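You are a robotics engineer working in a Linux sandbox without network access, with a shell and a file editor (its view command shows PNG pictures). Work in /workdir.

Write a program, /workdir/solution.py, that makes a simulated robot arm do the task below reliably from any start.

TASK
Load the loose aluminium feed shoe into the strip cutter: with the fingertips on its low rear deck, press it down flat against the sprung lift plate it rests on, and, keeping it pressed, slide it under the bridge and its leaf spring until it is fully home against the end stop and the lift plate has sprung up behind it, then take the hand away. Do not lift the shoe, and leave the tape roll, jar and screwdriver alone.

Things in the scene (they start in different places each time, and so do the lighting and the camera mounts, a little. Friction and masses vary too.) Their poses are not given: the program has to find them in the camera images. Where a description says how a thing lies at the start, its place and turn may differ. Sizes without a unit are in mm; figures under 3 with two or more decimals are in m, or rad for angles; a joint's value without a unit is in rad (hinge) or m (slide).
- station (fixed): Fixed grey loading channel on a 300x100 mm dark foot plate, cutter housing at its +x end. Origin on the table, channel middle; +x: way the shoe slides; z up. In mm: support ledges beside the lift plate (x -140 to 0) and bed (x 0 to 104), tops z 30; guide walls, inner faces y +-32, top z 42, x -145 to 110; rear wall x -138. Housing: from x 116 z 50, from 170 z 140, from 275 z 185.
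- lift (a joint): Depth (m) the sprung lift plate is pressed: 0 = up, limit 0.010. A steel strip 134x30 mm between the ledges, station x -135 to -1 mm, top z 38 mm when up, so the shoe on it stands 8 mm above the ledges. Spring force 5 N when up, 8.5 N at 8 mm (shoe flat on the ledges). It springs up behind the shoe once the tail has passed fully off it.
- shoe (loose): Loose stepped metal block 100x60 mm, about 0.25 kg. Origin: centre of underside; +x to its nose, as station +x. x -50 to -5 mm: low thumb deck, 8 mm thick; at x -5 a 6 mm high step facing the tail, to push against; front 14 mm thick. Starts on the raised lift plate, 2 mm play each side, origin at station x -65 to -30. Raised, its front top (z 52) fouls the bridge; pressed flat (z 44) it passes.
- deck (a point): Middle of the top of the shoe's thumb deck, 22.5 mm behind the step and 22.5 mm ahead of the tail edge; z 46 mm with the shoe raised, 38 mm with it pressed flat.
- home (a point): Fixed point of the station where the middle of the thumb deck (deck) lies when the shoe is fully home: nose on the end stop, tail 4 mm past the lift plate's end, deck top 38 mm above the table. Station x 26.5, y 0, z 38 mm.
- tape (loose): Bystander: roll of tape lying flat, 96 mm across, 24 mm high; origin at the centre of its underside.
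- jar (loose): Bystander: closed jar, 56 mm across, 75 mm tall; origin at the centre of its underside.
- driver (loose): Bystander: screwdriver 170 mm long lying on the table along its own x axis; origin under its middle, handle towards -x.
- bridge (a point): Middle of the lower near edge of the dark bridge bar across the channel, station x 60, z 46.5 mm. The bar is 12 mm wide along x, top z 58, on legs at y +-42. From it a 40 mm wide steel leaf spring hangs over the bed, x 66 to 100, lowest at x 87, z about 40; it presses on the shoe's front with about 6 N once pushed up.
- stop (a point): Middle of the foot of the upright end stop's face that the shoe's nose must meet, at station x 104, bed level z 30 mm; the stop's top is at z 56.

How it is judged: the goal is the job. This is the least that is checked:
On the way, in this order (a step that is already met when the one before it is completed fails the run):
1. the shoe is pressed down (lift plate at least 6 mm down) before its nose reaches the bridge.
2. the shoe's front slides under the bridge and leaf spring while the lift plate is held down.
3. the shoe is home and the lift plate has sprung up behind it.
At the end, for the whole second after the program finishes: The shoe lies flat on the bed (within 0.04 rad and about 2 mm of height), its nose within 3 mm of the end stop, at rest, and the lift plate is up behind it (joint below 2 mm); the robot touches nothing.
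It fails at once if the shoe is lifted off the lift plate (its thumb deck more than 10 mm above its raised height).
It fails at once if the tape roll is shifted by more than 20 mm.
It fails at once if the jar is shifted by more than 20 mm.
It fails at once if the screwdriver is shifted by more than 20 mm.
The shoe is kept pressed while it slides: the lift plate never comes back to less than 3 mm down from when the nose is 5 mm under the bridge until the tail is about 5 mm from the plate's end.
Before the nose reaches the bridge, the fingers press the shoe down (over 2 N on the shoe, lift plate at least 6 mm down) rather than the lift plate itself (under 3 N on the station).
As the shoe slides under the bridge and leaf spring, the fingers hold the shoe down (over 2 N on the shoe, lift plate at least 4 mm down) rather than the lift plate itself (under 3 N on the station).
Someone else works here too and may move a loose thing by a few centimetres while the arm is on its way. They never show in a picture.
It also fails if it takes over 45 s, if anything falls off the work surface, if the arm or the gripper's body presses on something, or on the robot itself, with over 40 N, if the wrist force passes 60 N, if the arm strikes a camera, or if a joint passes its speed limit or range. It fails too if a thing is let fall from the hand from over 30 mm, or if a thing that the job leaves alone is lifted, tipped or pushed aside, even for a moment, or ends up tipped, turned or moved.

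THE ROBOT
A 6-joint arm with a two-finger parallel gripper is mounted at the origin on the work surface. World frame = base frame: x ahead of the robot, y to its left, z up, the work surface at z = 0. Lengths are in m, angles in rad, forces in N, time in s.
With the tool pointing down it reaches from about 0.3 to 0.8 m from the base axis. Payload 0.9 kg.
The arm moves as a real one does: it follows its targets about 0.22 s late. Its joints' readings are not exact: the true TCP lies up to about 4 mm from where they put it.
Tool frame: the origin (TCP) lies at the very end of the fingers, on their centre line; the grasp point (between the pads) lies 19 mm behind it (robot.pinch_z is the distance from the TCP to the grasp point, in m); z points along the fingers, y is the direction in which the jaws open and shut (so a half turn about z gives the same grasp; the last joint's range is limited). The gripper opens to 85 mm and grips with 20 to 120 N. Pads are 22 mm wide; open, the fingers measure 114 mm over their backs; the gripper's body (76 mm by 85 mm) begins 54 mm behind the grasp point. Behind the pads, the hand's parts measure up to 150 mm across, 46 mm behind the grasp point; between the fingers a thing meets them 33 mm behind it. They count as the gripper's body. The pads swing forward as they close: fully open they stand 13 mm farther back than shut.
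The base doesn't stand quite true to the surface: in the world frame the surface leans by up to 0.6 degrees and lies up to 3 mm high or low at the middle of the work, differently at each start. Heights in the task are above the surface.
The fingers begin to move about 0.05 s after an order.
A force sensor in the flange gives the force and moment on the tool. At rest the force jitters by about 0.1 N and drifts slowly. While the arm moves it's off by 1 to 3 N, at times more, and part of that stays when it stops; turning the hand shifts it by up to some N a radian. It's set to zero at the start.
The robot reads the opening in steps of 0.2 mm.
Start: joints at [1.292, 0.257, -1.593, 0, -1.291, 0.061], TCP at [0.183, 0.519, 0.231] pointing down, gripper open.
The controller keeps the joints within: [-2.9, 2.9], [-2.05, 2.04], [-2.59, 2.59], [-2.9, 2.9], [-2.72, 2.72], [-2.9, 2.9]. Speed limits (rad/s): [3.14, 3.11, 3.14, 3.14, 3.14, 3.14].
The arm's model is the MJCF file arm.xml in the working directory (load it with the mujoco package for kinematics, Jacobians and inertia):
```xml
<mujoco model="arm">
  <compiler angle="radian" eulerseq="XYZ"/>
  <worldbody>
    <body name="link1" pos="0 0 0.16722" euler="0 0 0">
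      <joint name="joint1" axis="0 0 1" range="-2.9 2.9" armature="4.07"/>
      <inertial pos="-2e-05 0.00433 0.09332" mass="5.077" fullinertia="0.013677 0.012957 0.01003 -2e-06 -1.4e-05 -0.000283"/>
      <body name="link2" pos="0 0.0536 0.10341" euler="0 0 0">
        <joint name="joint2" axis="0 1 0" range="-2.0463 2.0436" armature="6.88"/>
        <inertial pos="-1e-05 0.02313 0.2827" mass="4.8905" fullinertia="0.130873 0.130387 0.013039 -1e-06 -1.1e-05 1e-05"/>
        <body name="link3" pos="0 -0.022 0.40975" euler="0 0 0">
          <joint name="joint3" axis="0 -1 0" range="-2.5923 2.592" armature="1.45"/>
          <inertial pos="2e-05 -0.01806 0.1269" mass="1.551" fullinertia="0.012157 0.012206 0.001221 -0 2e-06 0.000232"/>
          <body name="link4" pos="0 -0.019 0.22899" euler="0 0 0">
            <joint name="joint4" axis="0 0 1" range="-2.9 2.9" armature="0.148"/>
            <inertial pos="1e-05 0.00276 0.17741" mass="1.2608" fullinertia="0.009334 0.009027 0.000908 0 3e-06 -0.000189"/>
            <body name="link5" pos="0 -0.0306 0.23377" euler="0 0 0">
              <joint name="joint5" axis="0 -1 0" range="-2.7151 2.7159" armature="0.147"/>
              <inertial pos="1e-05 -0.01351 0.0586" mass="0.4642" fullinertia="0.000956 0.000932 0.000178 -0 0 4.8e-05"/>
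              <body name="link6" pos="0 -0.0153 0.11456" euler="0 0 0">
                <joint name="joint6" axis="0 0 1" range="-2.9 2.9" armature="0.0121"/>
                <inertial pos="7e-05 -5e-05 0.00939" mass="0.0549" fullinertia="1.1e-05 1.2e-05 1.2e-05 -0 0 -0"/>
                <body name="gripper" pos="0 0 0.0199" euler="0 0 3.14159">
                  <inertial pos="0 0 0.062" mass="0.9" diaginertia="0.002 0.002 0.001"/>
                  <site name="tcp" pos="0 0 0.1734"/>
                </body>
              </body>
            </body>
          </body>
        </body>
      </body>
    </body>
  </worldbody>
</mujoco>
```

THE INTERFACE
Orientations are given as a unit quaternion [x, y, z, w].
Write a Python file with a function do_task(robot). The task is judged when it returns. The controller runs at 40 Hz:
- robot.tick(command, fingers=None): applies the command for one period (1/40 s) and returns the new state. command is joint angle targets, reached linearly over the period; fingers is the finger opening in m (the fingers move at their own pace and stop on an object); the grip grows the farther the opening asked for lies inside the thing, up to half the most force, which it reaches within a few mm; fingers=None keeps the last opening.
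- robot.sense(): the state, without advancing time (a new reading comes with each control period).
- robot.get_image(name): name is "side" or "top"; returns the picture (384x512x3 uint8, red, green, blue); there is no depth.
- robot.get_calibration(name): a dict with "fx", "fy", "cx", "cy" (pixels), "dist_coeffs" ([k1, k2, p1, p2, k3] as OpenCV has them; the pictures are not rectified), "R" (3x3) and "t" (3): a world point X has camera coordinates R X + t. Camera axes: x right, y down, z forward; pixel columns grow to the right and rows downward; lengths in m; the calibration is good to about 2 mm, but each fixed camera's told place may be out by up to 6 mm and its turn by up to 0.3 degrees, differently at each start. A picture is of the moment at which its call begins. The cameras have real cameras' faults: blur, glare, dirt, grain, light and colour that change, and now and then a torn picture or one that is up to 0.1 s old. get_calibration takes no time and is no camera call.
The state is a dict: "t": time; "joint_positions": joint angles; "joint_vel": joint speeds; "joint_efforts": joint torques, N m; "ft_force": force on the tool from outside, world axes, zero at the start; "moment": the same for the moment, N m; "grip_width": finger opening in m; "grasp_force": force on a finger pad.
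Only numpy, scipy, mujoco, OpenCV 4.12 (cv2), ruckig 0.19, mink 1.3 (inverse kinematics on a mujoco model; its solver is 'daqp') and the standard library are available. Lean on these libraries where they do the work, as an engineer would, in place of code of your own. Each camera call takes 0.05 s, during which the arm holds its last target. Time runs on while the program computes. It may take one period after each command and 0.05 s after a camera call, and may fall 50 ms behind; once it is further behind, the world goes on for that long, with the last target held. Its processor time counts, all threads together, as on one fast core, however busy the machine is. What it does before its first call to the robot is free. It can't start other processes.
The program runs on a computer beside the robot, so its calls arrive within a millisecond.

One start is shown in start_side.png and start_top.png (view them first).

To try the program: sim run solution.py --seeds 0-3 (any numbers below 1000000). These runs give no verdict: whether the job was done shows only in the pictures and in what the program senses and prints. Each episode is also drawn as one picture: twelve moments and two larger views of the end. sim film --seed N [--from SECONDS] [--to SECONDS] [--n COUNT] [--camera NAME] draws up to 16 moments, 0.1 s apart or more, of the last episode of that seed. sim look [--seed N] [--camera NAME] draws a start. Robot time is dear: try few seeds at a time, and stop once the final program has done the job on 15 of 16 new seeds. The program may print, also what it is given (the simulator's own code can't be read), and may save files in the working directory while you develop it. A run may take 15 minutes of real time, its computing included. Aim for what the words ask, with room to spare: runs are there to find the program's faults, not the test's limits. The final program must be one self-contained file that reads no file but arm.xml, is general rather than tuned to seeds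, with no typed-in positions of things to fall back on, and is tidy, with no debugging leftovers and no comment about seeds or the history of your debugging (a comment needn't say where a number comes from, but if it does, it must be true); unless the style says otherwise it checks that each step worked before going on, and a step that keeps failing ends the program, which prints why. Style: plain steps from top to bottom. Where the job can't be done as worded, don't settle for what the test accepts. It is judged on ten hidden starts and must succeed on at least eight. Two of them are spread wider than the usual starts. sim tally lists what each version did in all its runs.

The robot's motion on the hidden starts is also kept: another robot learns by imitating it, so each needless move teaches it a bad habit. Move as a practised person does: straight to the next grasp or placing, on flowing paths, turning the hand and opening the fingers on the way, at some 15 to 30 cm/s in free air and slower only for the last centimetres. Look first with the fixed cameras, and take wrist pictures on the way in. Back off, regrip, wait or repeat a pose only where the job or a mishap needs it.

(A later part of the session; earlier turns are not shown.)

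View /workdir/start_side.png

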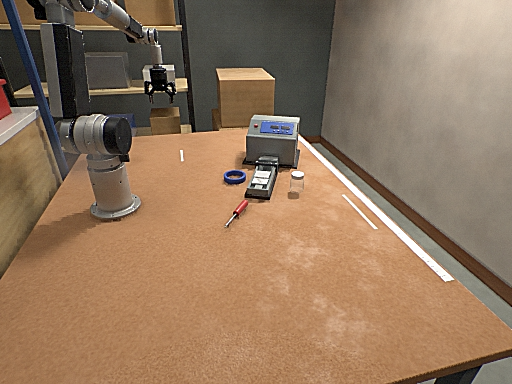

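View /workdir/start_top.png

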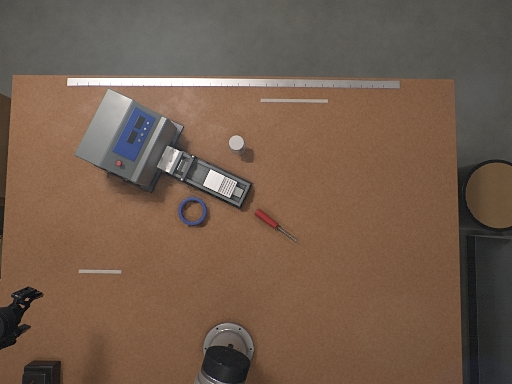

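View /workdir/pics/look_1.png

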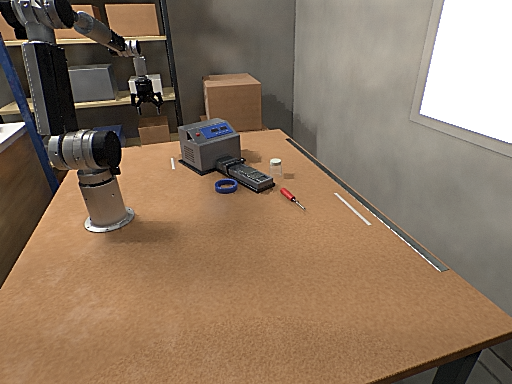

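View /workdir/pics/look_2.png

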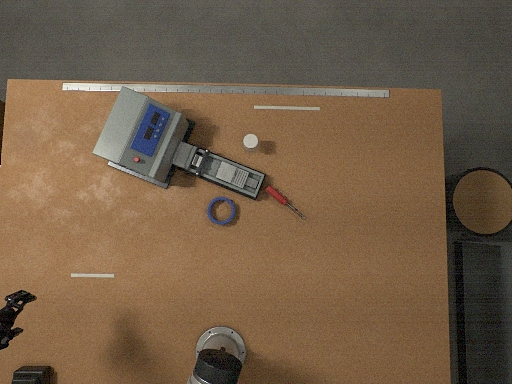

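```bash
cd /workdir; mkdir -p dev/looks; time (for s in $(seq 0 23); do sim look --seed $s --camera top >/dev/null; cp pics/look_$s.png dev/looks/top_$s.png; done)
python -c "
import cv2,numpy as np
ims=[cv2.imread(f'dev/looks/top_{s}.png')[50:290,40:400] for s in range(24)]
cv2.imwrite('/tmp/a.png',np.vstack([np.hstack(ims[i*4:i*4+4]) for i in range(6)]))"
```

View /tmp/a.png

```text
cp: cannot stat 'pics/look_0.png': No such file or directory

real	1m2.984s
user	0m0.999s
sys	0m0.295s
[ WARN:0@0.010] global loadsave.cpp:275 findDecoder imread_('dev/looks/top_0.png'): can't open/read file: check file path/integrity
Traceback (most recent call last):
  File "<string>", line 3, in <module>
    ims=[cv2.imread(f'dev/looks/top_{s}.png')[50:290,40:400] for s in range(24)]
         ~~~~~~~~~~~~~~~~~~~~~~~~~~~~~~~~~~~~^^^^^^^^^^^^^^^
TypeError: 'NoneType' object is not subscriptable
```

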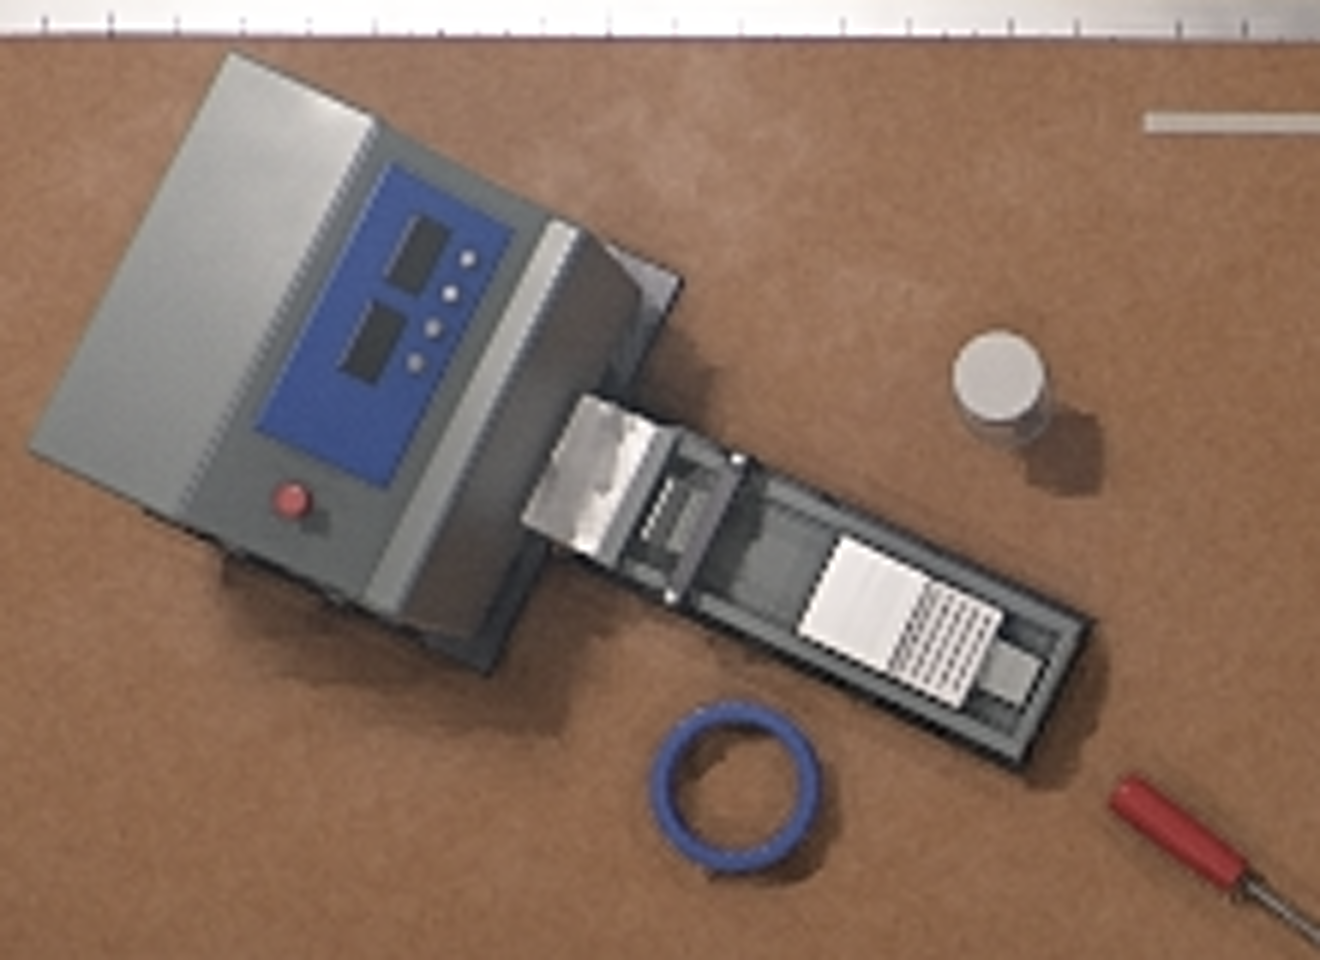

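```bash
cd /workdir; ls pics; rm -r dev/looks
python -c "
import cv2,numpy as np
ims=[cv2.imread(f'pics/look_{s+3}.png')[50:290,40:400] for s in range(24)]
cv2.imwrite('/tmp/a.png',np.vstack([np.hstack(ims[i*4:i*4+4]) for i in range(6)]))"
```

View /tmp/a.png

```text
look_1.png
look_10.png
look_11.png
look_12.png
look_13.png
look_14.png
look_15.png
look_16.png
look_17.png
look_18.png
look_19.png
look_2.png
look_20.png
look_21.png
look_22.png
look_23.png
look_24.png
look_25.png
look_26.png
look_3.png
look_4.png
look_5.png
look_6.png
look_7.png
look_8.png
look_9.png
```

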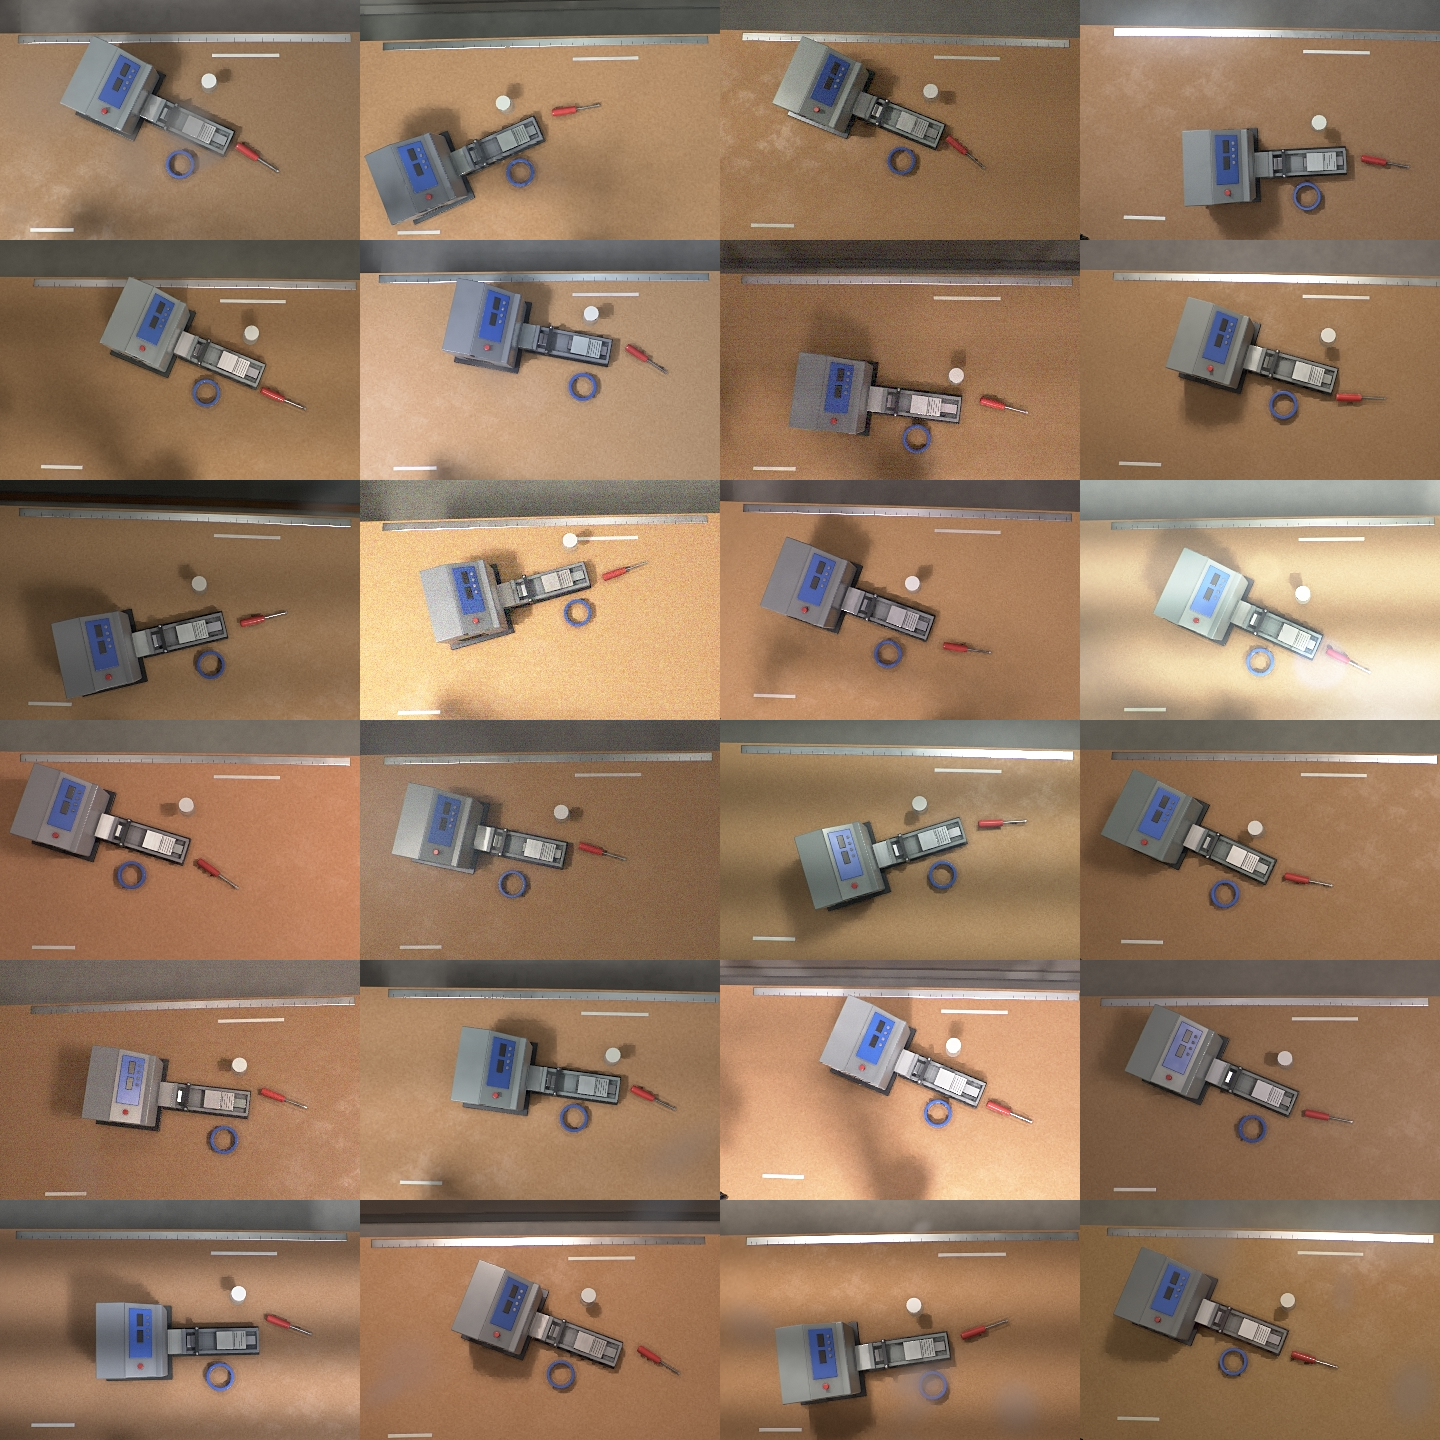

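```bash
cd /workdir; mkdir -p dev/cap; cat > dev/capture.py <<'E'
import numpy as np, pickle, time, os
def do_task(robot):
    d={'state':robot.sense(),'pinch':robot.pinch_z}
    for n in ('top','side'):
        d[n+'_cal']=robot.get_calibration(n); d[n]=[]
    for i in range(4):
        for n in ('top','side'): d[n].append(robot.get_image(n))
    k=len(os.listdir('dev/cap'))
    pickle.dump(d,open(f'dev/cap/{time.time():.3f}_{os.getpid()}.pkl','wb'))
    print(d['state'],d['top_cal'],d['side_cal'],d['pinch'],[a for a in dir(robot) if a[0]!='_'])
E
time sim run dev/capture.py --seeds 0-1; ls dev/cap
```

```text
seed 0: ran (1.7 s)
  peaks (forces smoothed over 0.04 s; joint_speed as a share of its limit): {'wrist_N': 0.03, 'joint_speed': 0.0}
  printed:
    {'t': 0.0, 'joint_positions': array([ 1.29157659e+00,  2.57644253e-01, -1.59392232e+00,  7.84972209e-05,
           -1.29109615e+00,  6.05367550e-02]), 'joint_vel': array([ 0.00043383, -0.00012349, -0.00054235, -0.00075036, -0.00098752,
            0.00033743]), 'joint_efforts': array([-1.82358422e-02, -2.64206376e+01,  1.28151669e+01, -5.79991906e-01,
           -2.65418339e-02,  1.47193811e-03]), 'ft_force': array([0., 0., 0.]), 'moment': array([-4.67192297e-05, -6.57354488e-04,  3.97640566e-04]), 'grasp_force': 0.0, 'grip_width': 0.085306} {'fx': 345.69066666666663, 'fy': 345.25333333333333, 'cx': 259.22266666666667, 'cy': 191.72933333333333, 'dist_coeffs': array([-0.0562 ,  0.06441,  0.0006 ,  0.00081, -0.02084]), 'R': array([[-0.00734976, -0.999967  , -0.00345982],
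           [-0.99643874,  0.00761437, -0.08397529],
           [ 0.08399887,  0.0028303 , -0.99646183]]), 't': array([-0.12041733,  0.55357903,  1.1562952 ])} {'fx': 313.32, 'fy': 312.92800000000005, 'cx': 261.556, 'cy': 193.364, 'dist_coeffs': array([-0.05285,  0.06207,  0.00023,  0.00036, -0.02104]), 'R': array([[ 0.95872189, -0.28427879,  0.0061578 ],
           [-0.12710546, -0.44783036, -0.88503795],
           [ 0.25435516,  0.84772256, -0.46547816]]), 't': array([-0.5645152 ,  0.06852555,  1.13422053])} 0.0187 ['MotionError', 'get_calibration', 'get_image', 'pinch_z', 'sense', 'tick']
seed 1: ran (1.7 s)
  peaks (forces smoothed over 0.04 s; joint_speed as a share of its limit): {'wrist_N': 0.03, 'joint_speed': 0.0}
  printed:
    {'t': 0.0, 'joint_positions': array([ 1.29161010e+00,  2.57667256e-01, -1.59396333e+00,  5.08118470e-05,
           -1.29109025e+00,  6.06147049e-02]), 'joint_vel': array([-2.26776110e-04,  1.09114726e-04, -1.15416634e-03,  7.94789704e-05,
            1.66504060e-03,  3.44790437e-04]), 'joint_efforts': array([-1.75454437e-01, -2.61848057e+01,  1.28598787e+01, -5.92548006e-01,
           -6.36254126e-03,  3.37043800e-03]), 'ft_force': array([0., 0., 0.]), 'moment': array([0.00761911, 0.00507912, 0.00287097]), 'grasp_force': 0.0, 'grip_width': 0.085306} {'fx': 345.69066666666663, 'fy': 345.25333333333333, 'cx': 259.22266666666667, 'cy': 191.72933333333333, 'dist_coeffs': array([-0.0562 ,  0.06441,  0.0006 ,  0.00081, -0.02084]), 'R': array([[-2.01340099e-02, -9.99795518e-01, -1.88243077e-03],
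           [-9.96126360e-01,  2.02212451e-02, -8.55767232e-02],
           [ 8.55972894e-02,  1.52136323e-04, -9.96329805e-01]]), 't': array([-0.09869838,  0.55064284,  1.1747881 ])} {'fx': 313.32, 'fy': 312.92800000000005, 'cx': 261.556, 'cy': 193.364, 'dist_coeffs': array([-0.05285,  0.06207,  0.00023,  0.00036, -0.02104]), 'R': array([[ 0.95341904, -0.29993098, -0.03214881],
           [-0.17242598, -0.45443215, -0.87393404],
           [ 0.24751044,  0.83876864, -0.48498015]]), 't': array([-0.55581283,  0.09287244,  1.13120687])} 0.0187 ['MotionError', 'get_calibration', 'get_image', 'pinch_z', 'sense', 'tick']
2 run
1799217374.445_2357.pkl
1799217374.719_2358.pkl

real	0m5.176s
user	0m0.030s
sys	0m0.009s
```

```bash
cd /workdir; sed -i '/print(/d' dev/capture.py; time sim run dev/capture.py --seeds 2-23 | grep -c ran; ls dev/cap | wc -l; ls pics | grep -v look | head -3
```

```text
22
24

real	0m35.060s
user	0m0.051s
sys	0m0.015s
```

```bash
cd /workdir; cat > dev/common.py <<'E'
import numpy as np, cv2, pickle, glob
def load(): return [pickle.load(open(f,'rb')) for f in sorted(glob.glob('/workdir/dev/cap/*.pkl'))]
def proj(cal,P):
    c=P@cal['R'].T+cal['t']; x=c[...,0]/c[...,2]; y=c[...,1]/c[...,2]
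    k1,k2,p1,p2,k3=cal['dist_coeffs']; r=x*x+y*y; g=1+r*(k1+r*(k2+r*k3))
    return np.stack([cal['fx']*(x*g+2*p1*x*y+p2*(r+2*x*x))+cal['cx'],cal['fy']*(y*g+p1*(r+2*y*y)+2*p2*x*y)+cal['cy']],-1)
def tow(pose,P):
    c,s=np.cos(pose[2]),np.sin(pose[2])
    return P@np.array([[c,s,0],[-s,c,0],[0,0,1]])+[pose[0],pose[1],0]
def rect(img,cal,pose,xs,ys,z,interp=cv2.INTER_CUBIC):
    X,Y=np.meshgrid(xs,ys); uv=proj(cal,tow(pose,np.stack([X,Y,np.full_like(X,z)],-1))).astype(np.float32)
    return cv2.remap(img,uv[...,0],uv[...,1],interp,borderMode=cv2.BORDER_REPLICATE)
E
cat > dev/coarse.py <<'E'
from common import *
import time
D=load()
def coarse(img,cal):
    f=cv2.GaussianBlur(img.astype(np.float32),(0,0),1.2)
    g=(f[...,2]-f[...,0])/(f.sum(-1)+30)
    st=.008; xs=np.arange(-.1,1.25,st); ys=np.arange(-.8,.9,st)
    lo=rect(g,cal,(0,0,0),xs,ys,.03,cv2.INTER_LINEAR);hi=rect(g,cal,(0,0,0),xs,ys,.16,cv2.INTER_LINEAR)
    n=56; a=np.arange(-n,n+1)*st; X,Y=np.meshgrid(a,a); best=(-9,)
    for yaw in np.radians(np.arange(0,360,4)):
        x=X*np.cos(yaw)+Y*np.sin(yaw); y=-X*np.sin(yaw)+Y*np.cos(yaw)
        def box(x0,x1,h): return ((x>x0)&(x<x1)&(abs(y)<h)).astype(np.float32)
        a1=box(-.15,.13,.048); b1=box(-.18,.13,.08)-a1
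        a2=box(.19,.38,.1); 
        s=cv2.matchTemplate(lo,a1/a1.sum()-b1/b1.sum(),cv2.TM_CCORR)+.3*cv2.matchTemplate(hi,a2/a2.sum(),cv2.TM_CCORR)
        _,m,_,l=cv2.minMaxLoc(s)
        if m>best[0]: best=(m,xs[l[0]+n],ys[l[1]+n],yaw)
    return best
out=[];P=[]
for d in D:
    img=np.mean(d['top'],0).astype(np.uint8); t=time.time(); b=coarse(img,d['top_cal']); print(np.round(b,3),time.time()-t, -d['top_cal']['R'].T@d['top_cal']['t'])
    P.append(b[1:]); out.append(rect(img,d['top_cal'],b[1:],np.arange(-.18,.2,.001),np.arange(.08,-.08,-.001),.042)[...,::-1])
np.save('coarse.npy',P)
cv2.imwrite('/tmp/a.png',np.vstack([np.hstack(out[i*4:i*4+4]) for i in range(6)]))
E
cd dev; python coarse.py
```

View /tmp/a.png

```text
[ 0.13   0.604 -0.032  1.117] 0.39584875106811523 [ 0.45359506 -0.12790118  1.19827438]
[0.176 0.548 0.16  1.955] 0.3653228282928467 [ 0.44596398 -0.10999161  1.21741282]
[ 0.17   0.628 -0.112  1.187] 0.3830277919769287 [ 0.44412091 -0.12160534  1.22369775]
[ 0.161  0.46  -0.112  1.676] 0.2726860046386719 [ 0.44822002 -0.11401732  1.21970374]
[0.178 0.628 0.008 1.187] 0.3850562572479248 [ 0.44516246 -0.10217954  1.22135583]
[ 0.184  0.668 -0.088  1.396] 0.40927553176879883 [ 0.44605866 -0.10919038  1.20699335]
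[ 0.162  0.476 -0.056  1.466] 0.40596818923950195 [ 0.48163852 -0.12692141  1.21301811]
[ 0.162  0.508 -0.016  1.815] 0.4143247604370117 [ 0.47205527 -0.1011861   1.21257345]
[ 0.156  0.588 -0.08   1.326] 0.4377017021179199 [ 0.42705116 -0.12984032  1.20151075]
[ 0.156  0.692 -0.008  1.815] 0.3975715637207031 [ 0.45446001 -0.10699256  1.2212501 ]
[0.169 0.628 0.136 1.257] 0.40557098388671875 [ 0.4475173  -0.09824379  1.2105317 ]
[0.178 0.548 0.04  1.257] 0.38979029655456543 [ 0.48103922 -0.12503368  1.22892199]
[ 0.102  0.516 -0.04   1.117] 0.4241762161254883 [ 0.43808233 -0.11478153  1.22418884]
[0.143 0.604 0.08  1.326] 0.3972346782684326 [ 0.47728246 -0.11686029  1.22390562]
[ 0.145  0.588 -0.056  1.885] 0.39449191093444824 [ 0.46143441 -0.10654707  1.21376803]
[0.165 0.556 0.128 1.187] 0.3872246742248535 [ 0.44111742 -0.1160613   1.21935065]
[ 0.136  0.564 -0.072  1.466] 0.3895077705383301 [ 0.44865987 -0.12833644  1.22180918]
[ 0.175  0.596 -0.08   1.466] 0.43530917167663574 [ 0.47122089 -0.10842876  1.20789009]
[ 0.166  0.612 -0.104  1.187] 0.3926277160644531 [ 0.44638347 -0.13001347  1.22110973]
[0.146 0.604 0.032 1.187] 0.36781859397888184 [ 0.46255656 -0.12451548  1.21530301]
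[ 0.179  0.54  -0.128  1.606] 0.40898728370666504 [ 0.46098942 -0.08621875  1.22320968]
[ 0.156  0.572 -0.12   1.187] 0.4111905097961426 [ 0.47847605 -0.0890544   1.20882578]
[0.154 0.516 0.008 1.676] 0.3792908191680908 [ 0.44522103 -0.11955076  1.19307981]
[0.153 0.58  0.072 1.187] 0.3617680072784424 [ 0.45431193 -0.10080887  1.23218755]
```

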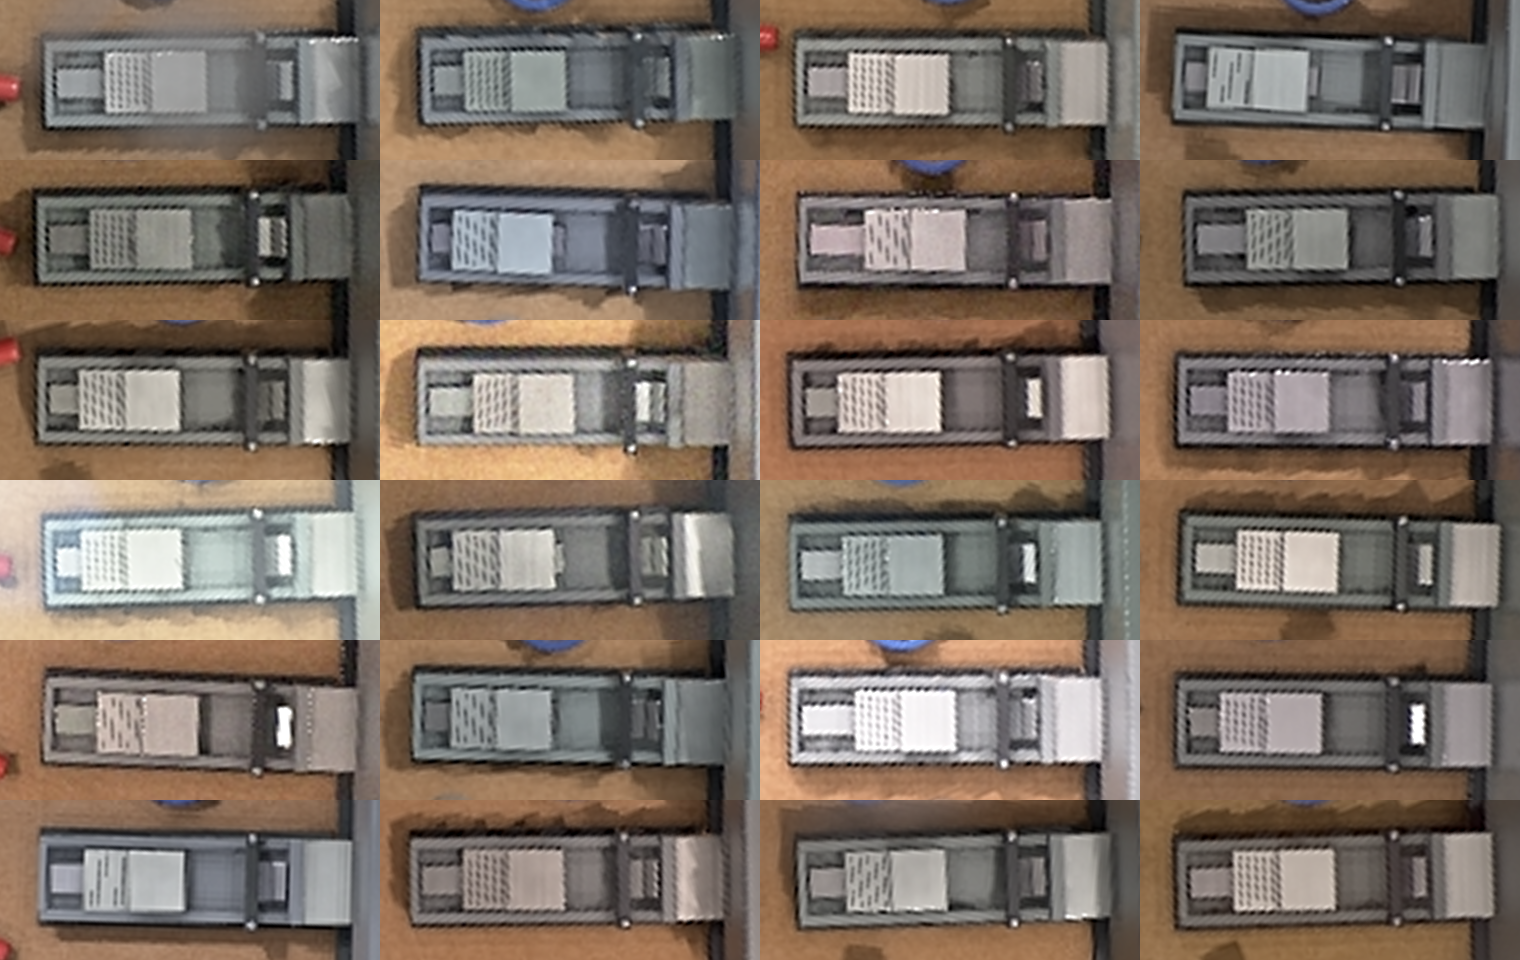

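```bash
cd /workdir/dev; cat > fine.py <<'E'
from common import *
import time
D=load(); C=np.load('coarse.npy')
BOX=[(-150,150,-50,50,0,6,.15),(-145,110,-40,40,6,30,.4),(-135,-1,-15,15,30,38,.6),
 (-145,110,32,40,6,42,.5),(-145,110,-40,-32,6,42,.5),(-145,-138,-40,40,6,42,.5),(116,170,-42,42,6,50,.6),(60,72,-48,48,46,58,.15)]
xs=np.arange(-180,150,1.)/1e3; ys=np.arange(-70,71,1.)/1e3
def render(cal,pose,shoe):
    eye=-cal['R'].T@cal['t']-[pose[0],pose[1],0]; eye=tow((0,0,-pose[2]),eye)*1e3
    im=np.full((len(ys),len(xs)),.55,np.float32)
    B=BOX+[(shoe-50,shoe-5,-30,30,38,46,.7),(shoe-5,shoe+50,-30,30,38,52,.85)]
    for x0,x1,y0,y1,z0,z1,g in B:
        P=np.array([(x,y,z) for z in(z0,z1) for x,y in((x0,y0),(x1,y0),(x1,y1),(x0,y1))],float)
        p=eye[:2]+(P[:,:2]-eye[:2])*((eye[2]-42)/(eye[2]-P[:,2:]))-[xs[0]*1e3,ys[0]*1e3]
        p=np.round(p*16).astype(np.int32)
        cv2.fillConvexPoly(im,cv2.convexHull(p),g*.5,shift=4);cv2.fillConvexPoly(im,p[4:],g,shift=4)
    return im
def bp(a): return cv2.GaussianBlur(a,(0,0),1.5)-cv2.GaussianBlur(a,(0,0),8)
out=[];M=[];R=[];PS=[]
for d,pose in zip(D,C):
    img=np.mean(d['top'],0).astype(np.float32); g=np.log(img.mean(-1)+20); cal=d['top_cal']; pose=pose.copy(); shoe=-48
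    for it,(span,stp) in enumerate(((4,1),(1,.25))):
        T=bp(render(cal,pose,shoe)); best=(-9,)
        for da in np.radians(np.arange(-span,span+.01,stp)):
            p=pose+[0,0,da]; I=bp(rect(g,cal,p,xs,ys,.042))
            s=cv2.matchTemplate(I,T[12:-12,20:-20],cv2.TM_CCOEFF_NORMED); _,m,_,l=cv2.minMaxLoc(s)
            if m>best[0]: best=(m,np.r_[tow(p,np.array([l[0]-20,l[1]-12,0])/1e3)[:2],p[2]])
        pose=best[1]; I=bp(rect(g,cal,pose,xs,ys,.042))
        ss=np.arange(-88,56); sc=[np.corrcoef(I[42:-42].ravel(),bp(render(cal,pose,s))[42:-42].ravel())[0,1] for s in ss]
        shoe=ss[np.argmax(sc)]
    print(np.round(pose,4),round(best[0],2),shoe,round(max(sc),2), round(max(np.array(sc)[abs(ss-shoe)>10]),2))
    PS.append(np.r_[pose,shoe])
    r=rect(img,cal,pose,xs,ys,.042); M.append(r/r[40:-40,40:-40].mean((0,1))*110); R.append(render(cal,pose,shoe)*220)
    r=np.clip(r,0,255).astype(np.uint8)[...,::-1].copy()
    for x in (shoe-50,shoe+50,60,-145): cv2.line(r,(x+180,10),(x+180,40),(0,0,255))
    out.append(r)
np.save('fine.npy',PS)
cv2.imwrite('/tmp/a.png',np.vstack([np.hstack(out[i*4:i*4+4]) for i in range(6)]))
m=np.vstack([np.mean(M,0)[...,::-1],np.repeat(np.mean(R,0)[...,None],3,2)]); m=cv2.resize(m,None,fx=4,fy=4,interpolation=cv2.INTER_CUBIC)
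for x in range(-160,150,20): cv2.putText(m,str(x),((x+180)*4+2,20),0,.4,(0,0,255)); cv2.line(m,((x+180)*4+2,0),((x+180)*4+2,60),(0,0,255))
for y in range(-60,70,10): cv2.putText(m,str(y),(0,(y+70)*4+2),0,.4,(0,0,255)); cv2.line(m,(0,(y+70)*4+2),(90,(y+70)*4+2),(0,0,255))
cv2.imwrite('/tmp/b.png',m)
E
python fine.py
```

View /tmp/a.png

View /tmp/b.png

```text
[ 0.6105 -0.0251  1.1301] 0.45 -35 0.41 0.27
[0.5447 0.1651 1.9766] 0.54 -53 0.57 0.34
[ 0.6315 -0.1113  1.1912] 0.55 -45 0.59 0.3
[ 0.4618 -0.1239  1.645 ] 0.66 -51 0.5 0.31
[0.6268 0.0106 1.2043] 0.62 -43 0.47 0.35
[ 0.6686 -0.0953  1.3744] 0.58 -52 0.55 0.27
[ 0.4764 -0.052   1.4617] 0.67 -30 0.59 0.31
[ 0.5032 -0.0059  1.8282] 0.7 -35 0.59 0.29
[ 0.5865 -0.0858  1.3265] 0.62 -46 0.62 0.34
[0.6913 0.0032 1.8195] 0.5 -48 0.33 0.16
[0.6277 0.135  1.2785] 0.69 -52 0.61 0.34
[0.5508 0.0422 1.2479] 0.63 -46 0.48 0.28
[ 0.5151 -0.0396  1.1476] 0.55 -50 0.45 0.18
[0.6036 0.0831 1.3526] 0.62 -61 0.57 0.31
[ 0.5918 -0.0547  1.898 ] 0.59 -48 0.46 0.18
[0.5608 0.1368 1.1606] 0.66 -45 0.64 0.34
[ 0.5695 -0.0617  1.4312] 0.64 -44 0.44 0.14
[ 0.5935 -0.0918  1.453 ] 0.62 -47 0.55 0.32
[ 0.6106 -0.1077  1.1956] 0.54 -32 0.53 0.31
[0.6068 0.0309 1.1781] 0.6 -51 0.41 0.18
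[ 0.5399 -0.124   1.5926] 0.6 -51 0.53 0.23
[ 0.5714 -0.1187  1.1999] 0.59 -48 0.36 0.18
[0.5146 0.0108 1.7104] 0.57 -48 0.47 0.25
[0.5804 0.0761 1.2174] 0.69 -41 0.62 0.33
[ WARN:0@14.250] global loadsave.cpp:1063 imwrite_ Unsupported depth image for selected encoder is fallbacked to CV_8U.
```

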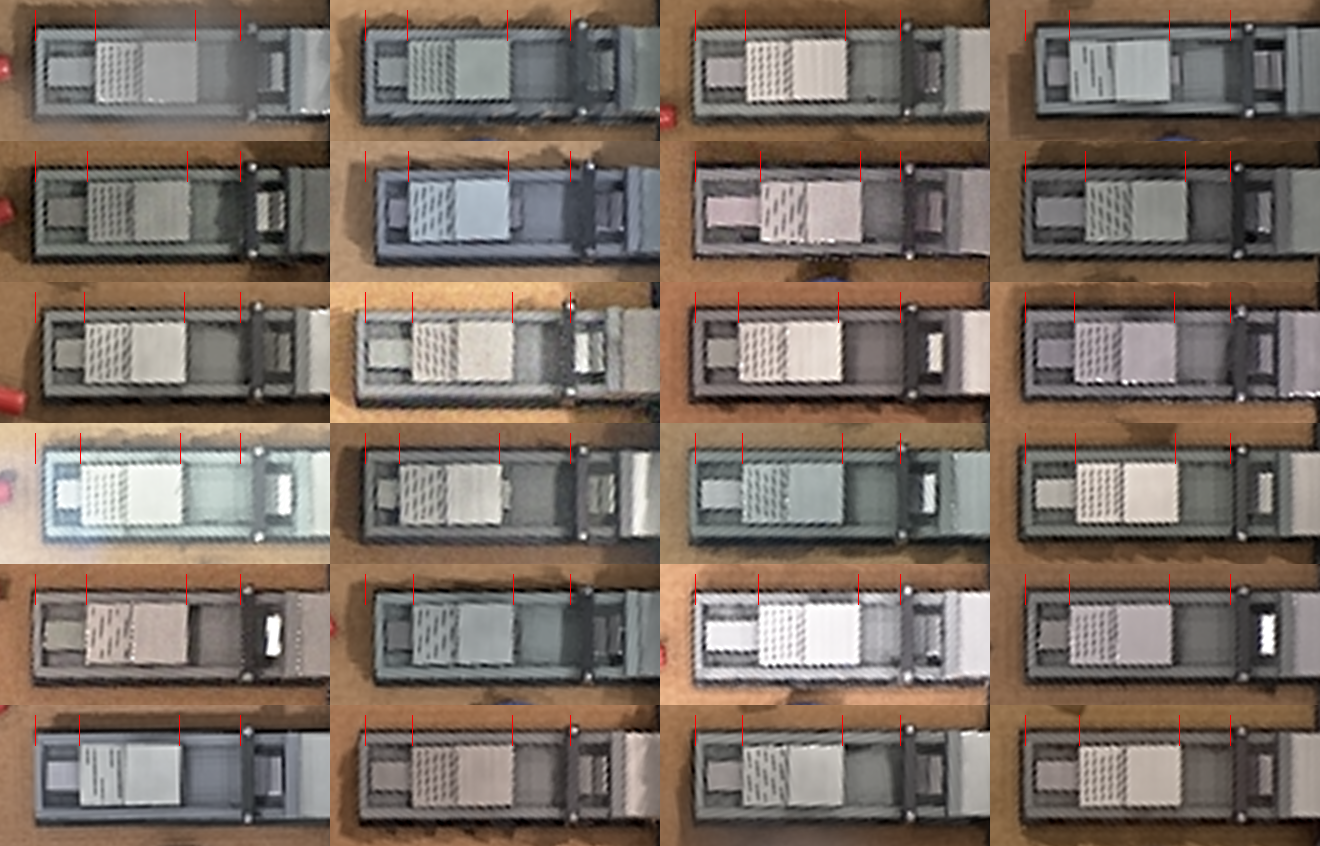

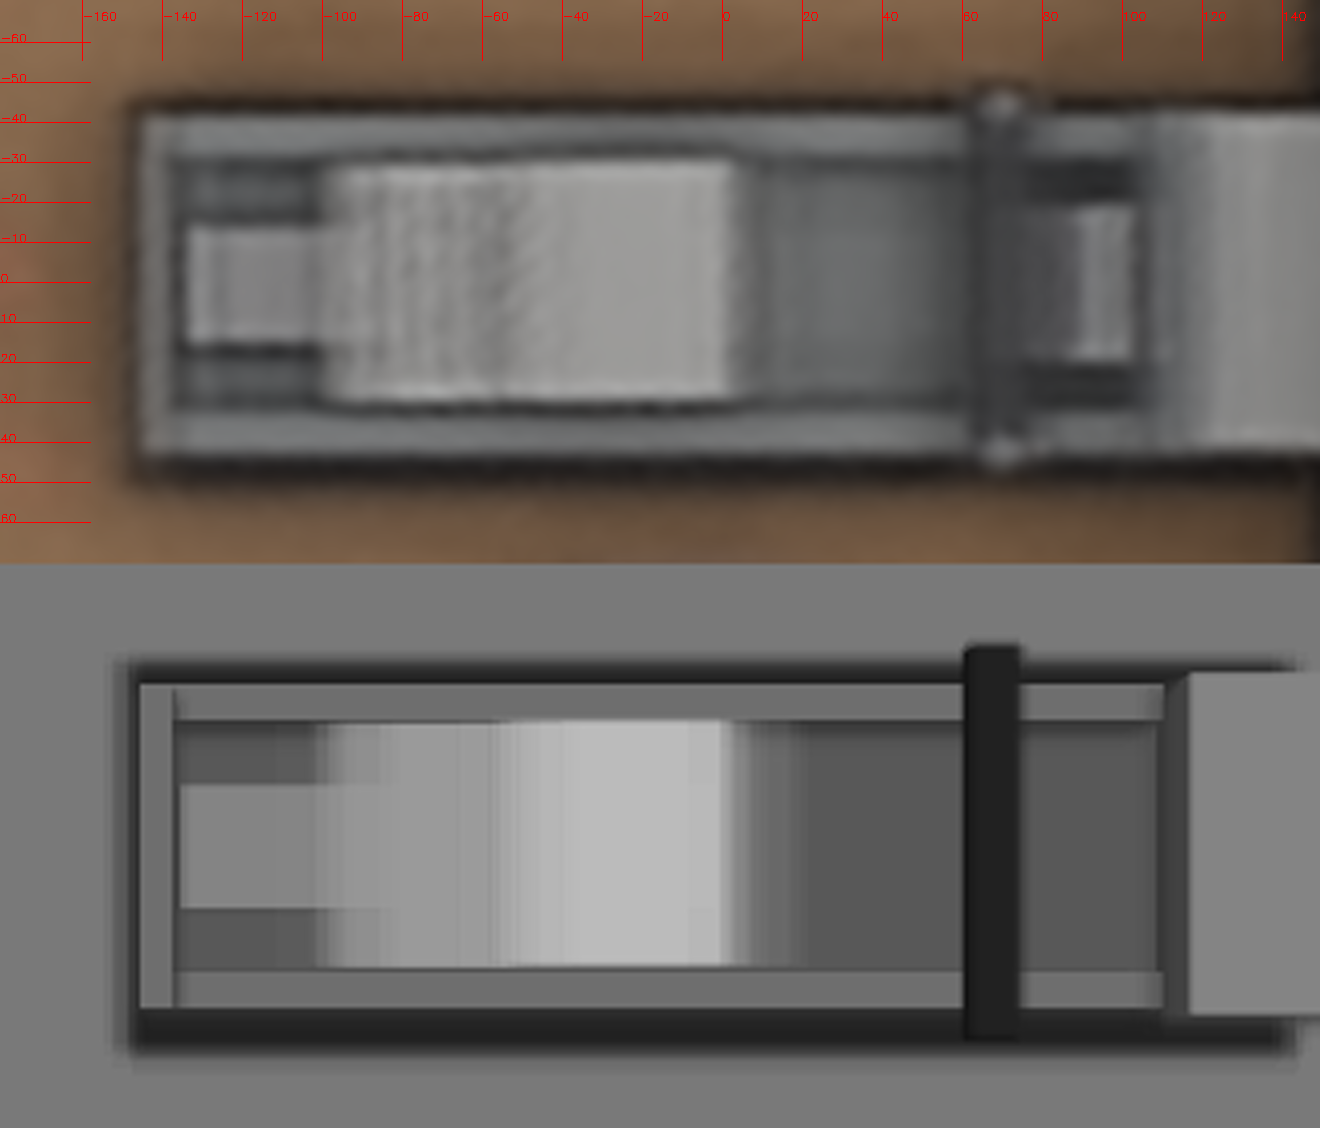

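```bash
cd /workdir/dev; cat > vis.py <<'E'
import cv2
import numpy as np

MM = 1e-3

# Boxes as the cameras see them, in painting order: x from, x to, y from, y to, z from, z to (mm), grey of the top.
STATION_BOXES = [
    (-150, 150, -50, 50, 0, 6, 0.15),      # foot plate
    (-145, 0, -42, 42, 6, 30, 0.35),       # ledges
    (0, 110, -42, 42, 6, 30, 0.42),        # bed
    (-135, -1, -15, 15, 34, 38, 0.6),      # lift plate
    (-145, 110, 32, 42, 30, 42, 0.5),      # guide walls
    (-145, 110, -42, -32, 30, 42, 0.5),
    (-145, -138, -42, 42, 30, 42, 0.5),    # rear wall
    (72, 104, -32, 32, 30, 30, 0.2),       # shade under the leaf spring
    (72, 87, -20, 20, 42, 42, 0.3),        # leaf spring
    (87, 100, -20, 20, 42, 42, 0.55),
    (104, 116, -42, 42, 30, 56, 0.42),     # end stop
    (116, 170, -42, 42, 50, 50, 0.58),     # mouth of the housing
    (60, 72, -47, 47, 46, 58, 0.25),       # bridge
    (63, 69, 39, 45, 60, 60, 0.6),         # its screw heads
    (63, 69, -45, -39, 60, 60, 0.6),
]
TABLE_GREY = 0.45
PLAN_X = np.arange(-180, 150.0)
PLAN_Y = np.arange(-70, 71.0)
PLAN_Z = 42.0


def to_world(pose, points):
    c, s = np.cos(pose[2]), np.sin(pose[2])
    return np.asarray(points) @ np.array([[c, s, 0], [-s, c, 0], [0, 0, 1]]) + [pose[0], pose[1], 0]


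def rectify(image, cal, pose, xs, ys, z):
    camera = np.array([[cal["fx"], 0, cal["cx"]], [0, cal["fy"], cal["cy"]], [0, 0, 1]])
    corner, right, down = to_world(pose, MM * np.array([[xs[0], ys[0], z], [xs[1], ys[0], z], [xs[0], ys[1], z]]))
    to_ray = np.column_stack([cal["R"] @ (right - corner), cal["R"] @ (down - corner), cal["R"] @ corner + cal["t"]])
    u, v = cv2.initUndistortRectifyMap(camera, cal["dist_coeffs"], np.eye(3), np.linalg.inv(to_ray), (len(xs), len(ys)), cv2.CV_32FC1)
    return cv2.remap(image, u, v, cv2.INTER_LINEAR, borderMode=cv2.BORDER_REPLICATE)


def edges(plan):
    return cv2.GaussianBlur(plan, (0, 0), 1.5) - cv2.GaussianBlur(plan, (0, 0), 8)


def seen_plan(image, cal, pose):
    return edges(rectify(np.log(image.mean(axis=2) + 20), cal, pose, PLAN_X, PLAN_Y, PLAN_Z))


def drawn_plan(boxes, cal, pose, background):
    eye = to_world((0, 0, -pose[2]), -cal["R"].T @ cal["t"] - [pose[0], pose[1], 0]) / MM
    plan = np.full((len(PLAN_Y), len(PLAN_X)), background, np.float32)
    for x0, x1, y0, y1, z0, z1, grey in boxes:
        corners = np.array([(x, y, z) for z in (z0, z1) for x, y in ((x0, y0), (x1, y0), (x1, y1), (x0, y1))])
        flat = eye[:2] + (corners[:, :2] - eye[:2]) * (eye[2] - PLAN_Z) / (eye[2] - corners[:, 2:])
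        pixels = np.round(16 * (flat - [PLAN_X[0], PLAN_Y[0]])).astype(np.int32)
        cv2.fillConvexPoly(plan, cv2.convexHull(pixels), grey / 2, shift=4)
        cv2.fillConvexPoly(plan, pixels[4:], grey, shift=4)
    return edges(plan)


def rough_station(image, cal):
    smooth = cv2.GaussianBlur(image, (0, 0), 1.5)
    warmth = (smooth[..., 0] - smooth[..., 2]) / (smooth.sum(axis=2) + 30)
    xs, ys, near = np.arange(-200, 1300, 12.0), np.arange(-950, 950, 12.0), np.arange(-33, 34) * 12.0
    low, high = (rectify(warmth, cal, (0, 0, 0), xs, ys, z) for z in (30, 160))
    dx, dy = np.meshgrid(near, near)
    found = []
    for yaw in np.radians(np.arange(0, 360, 6)):
        x, y = dx * np.cos(yaw) + dy * np.sin(yaw), abs(dy * np.cos(yaw) - dx * np.sin(yaw))
        channel = (x > -150) & (x < 130) & (y < 48)
        around = (x > -180) & (x < 130) & (y < 80) & ~channel
        housing = (x > 190) & (x < 380) & (y < 100)
        score = (cv2.matchTemplate(low, np.float32(around / around.sum() - channel / channel.sum()), cv2.TM_CCORR)
                 - 0.3 * cv2.matchTemplate(high, np.float32(housing / housing.sum()), cv2.TM_CCORR))
        _, best, _, (col, row) = cv2.minMaxLoc(score)
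        found.append((best, (xs[col] - near[0]) * MM, (ys[row] - near[0]) * MM, yaw))
    return np.array(max(found)[1:])


def fit_station(image, cal, pose):
    for turn, (cols, rows) in ((np.radians(5), (26, 16)), (np.radians(1), (6, 6))):
        model = drawn_plan(STATION_BOXES, cal, pose, TABLE_GREY)
        model[np.ix_(abs(PLAN_Y) < 36, (PLAN_X > -120) & (PLAN_X < 30))] = 0
        found = []
        for yaw in pose[2] + np.linspace(-turn, turn, 9):
            trial = (pose[0], pose[1], yaw)
            score = cv2.matchTemplate(seen_plan(image, cal, trial), model[rows:-rows, cols:-cols], cv2.TM_CCOEFF_NORMED)
            _, best, _, (col, row) = cv2.minMaxLoc(score)
            found.append((best, *to_world(trial, MM * np.array([col - cols, row - rows, 0]))[:2], yaw))
        match, *pose = max(found)
    return np.array(pose), match


def fit_shoe(image, cal, pose):
    shoe = drawn_plan([(-50, -5, -30, 30, 46, 46, 0.7), (-5, 50, -30, 30, 52, 52, 0.8)], cal, pose, 0.4)
    rows = abs(PLAN_Y) <= 38
    model = shoe[np.ix_(rows, abs(PLAN_X) <= 57)]
    span = (PLAN_X >= -88 - 57) & (PLAN_X <= 15 + 57)
    score = cv2.matchTemplate(seen_plan(image, cal, pose)[np.ix_(abs(PLAN_Y) <= 41, span)], model, cv2.TM_CCOEFF_NORMED).max(axis=0)
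    k=score.argmax()
    return -88.0 + k, score.max(), score[abs(np.arange(len(score))-k)>8].max()
E
cat > tvis.py <<'E'
from common import load
from vis import *
import time
D=load(); out=[];M=[]
for d in D:
    cal=d['top_cal']; res=[]
    for im in d['top']:
        img=im.astype(np.float32); t=time.process_time(); p=rough_station(img,cal); t1=time.process_time(); q,m=fit_station(img,cal,p); t2=time.process_time(); s=fit_shoe(img,cal,q); t3=time.process_time()
        res.append(np.r_[q[:2]*1e3,np.degrees(q[2]),m,s,(q-p)*[1e3,1e3,57.3]])
    res=np.array(res); np.set_printoptions(suppress=True,precision=2,linewidth=200)
    print(res[0],np.ptp(res,axis=0)[[0,1,2,4]],np.array([t1-t,t2-t1,t3-t2]))
    r=rectify(img,cal,q,PLAN_X,PLAN_Y,42); M.append(r/r[40:-40,40:-40].mean((0,1))*110)
    r=np.clip(r,0,255).astype(np.uint8)[...,::-1].copy()
    for x in (s[0]-50,s[0]+50,60,-145): cv2.line(r,(int(x)+180,10),(int(x)+180,40),(0,0,255))
    out.append(r)
cv2.imwrite('/tmp/a.png',np.vstack([np.hstack(out[i*4:i*4+4]) for i in range(6)]))
m=cv2.resize(np.mean(M,0)[...,::-1],None,fx=4,fy=4,interpolation=cv2.INTER_CUBIC)
for x in range(-160,150,20): cv2.putText(m,str(x),((x+180)*4+2,20),0,.4,(0,0,255)); cv2.line(m,((x+180)*4+2,0),((x+180)*4+2,60),(0,0,255))
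cv2.imwrite('/tmp/b.png',m.clip(0,255).astype(np.uint8))
E
python tvis.py
```

View /tmp/a.png

```text
[610.83 -23.53  64.75   0.64 -36.     0.53   0.19   6.83  14.47  -1.25] [0. 0. 0. 0.] [0.05 0.21 0.01]
[544.   166.   113.25   0.64 -54.     0.62   0.37   0.     0.    -0.75] [0. 0. 0. 0.] [0.05 0.2  0.01]
[ 630.42 -112.03   68.25    0.65  -44.      0.63    0.33    2.42   -2.03    2.25] [0. 0. 0. 0.] [0.05 0.21 0.01]
[ 461.24 -112.91   94.25    0.77  -61.      0.48    0.1     1.24   -2.91   -1.75] [0. 0. 0. 0.] [0.05 0.21 0.01]
[627.44  11.3   69.     0.73 -43.     0.42   0.11  -0.56   1.3    3.  ] [0.02 0.01 0.   0.  ] [0.04 0.16 0.01]
[670.05 -83.95  78.75   0.65 -63.     0.62   0.3    6.05  14.05   0.75] [0. 0. 0. 0.] [0.05 0.18 0.01]
[477.13 -51.48  83.75   0.78 -31.     0.54   0.11   5.13  10.52  -0.25] [0.3  0.22 0.   0.  ] [0.04 0.21 0.01]
[502.84  -6.04 104.75   0.81 -35.     0.63   0.26  -5.16   7.96   2.75] [0. 0. 0. 0.] [0.06 0.2  0.01]
[588.09 -77.13  76.     0.73 -55.     0.62   0.18  -3.91  -3.13  -2.  ] [0. 0. 0. 0.] [0.06 0.17 0.01]
[692.87  -4.87 104.25   0.65 -40.     0.54   0.26   4.87  -2.87   2.25] [0. 0. 0. 0.] [0.06 0.21 0.01]
[627.81 136.32  73.25   0.77 -53.     0.69   0.26  -0.19   6.32   1.25] [0. 0. 0. 0.] [0.05 0.15 0.01]
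[550.25  43.53  71.75   0.78 -47.     0.59   0.24   6.25   9.53  -0.25] [0. 0. 0. 0.] [0.06 0.2  0.01]
[519.19 -29.98  65.75   0.77 -60.     0.52   0.15  -0.81   8.02  -0.25] [0. 0. 0. 0.] [0.05 0.21 0.01]
[603.44  84.16  77.5    0.68 -62.     0.59   0.22  -0.56   2.16  -0.5 ] [0. 0. 0. 0.] [0.04 0.17 0.01]
[593.23 -59.45 108.75   0.76 -43.     0.63   0.15   1.23   2.55   0.75] [0. 0. 0. 0.] [0.06 0.18 0.01]
[561.49 137.41  66.5    0.75 -46.     0.67   0.29   5.49   7.41   0.5 ] [0.4  0.92 0.   1.  ] [0.04 0.16 0.01]
[568.99 -62.15  82.     0.79 -44.     0.66   0.19   0.99  -0.15  -2.  ] [0. 0. 0. 0.] [0.05 0.2  0.01]
[594.49 -82.28  83.25   0.71 -57.     0.48   0.24   2.49   3.72  -0.75] [0. 0. 0. 0.] [0.06 0.2  0.01]
[ 609.5  -108.04   68.5     0.69  -31.      0.57    0.2     5.5    13.96    2.5 ] [0. 0. 0. 0.] [0.05 0.17 0.01]
[608.46  34.3   67.5    0.8  -55.     0.64   0.18   4.46   0.3    1.5 ] [0. 0. 0. 0.] [0.05 0.19 0.01]
[ 540.02 -123.09   91.25    0.76  -51.      0.64    0.21   -3.98   -1.09    1.25] [0. 0. 0. 0.] [0.06 0.2  0.01]
[ 569.86 -122.73   68.75    0.75  -43.      0.5     0.16    1.86   -0.73    2.75] [0. 0. 0. 0.] [0.05 0.19 0.01]
[514.79  11.35  97.75   0.72 -49.     0.54   0.14  -5.21   1.35   1.75] [0. 0. 0. 0.] [0.05 0.19 0.01]
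[580.58  77.25  69.75   0.76 -43.     0.71   0.27   0.58   7.25  -2.25] [0. 0. 0. 0.] [0.05 0.23 0.01]
```

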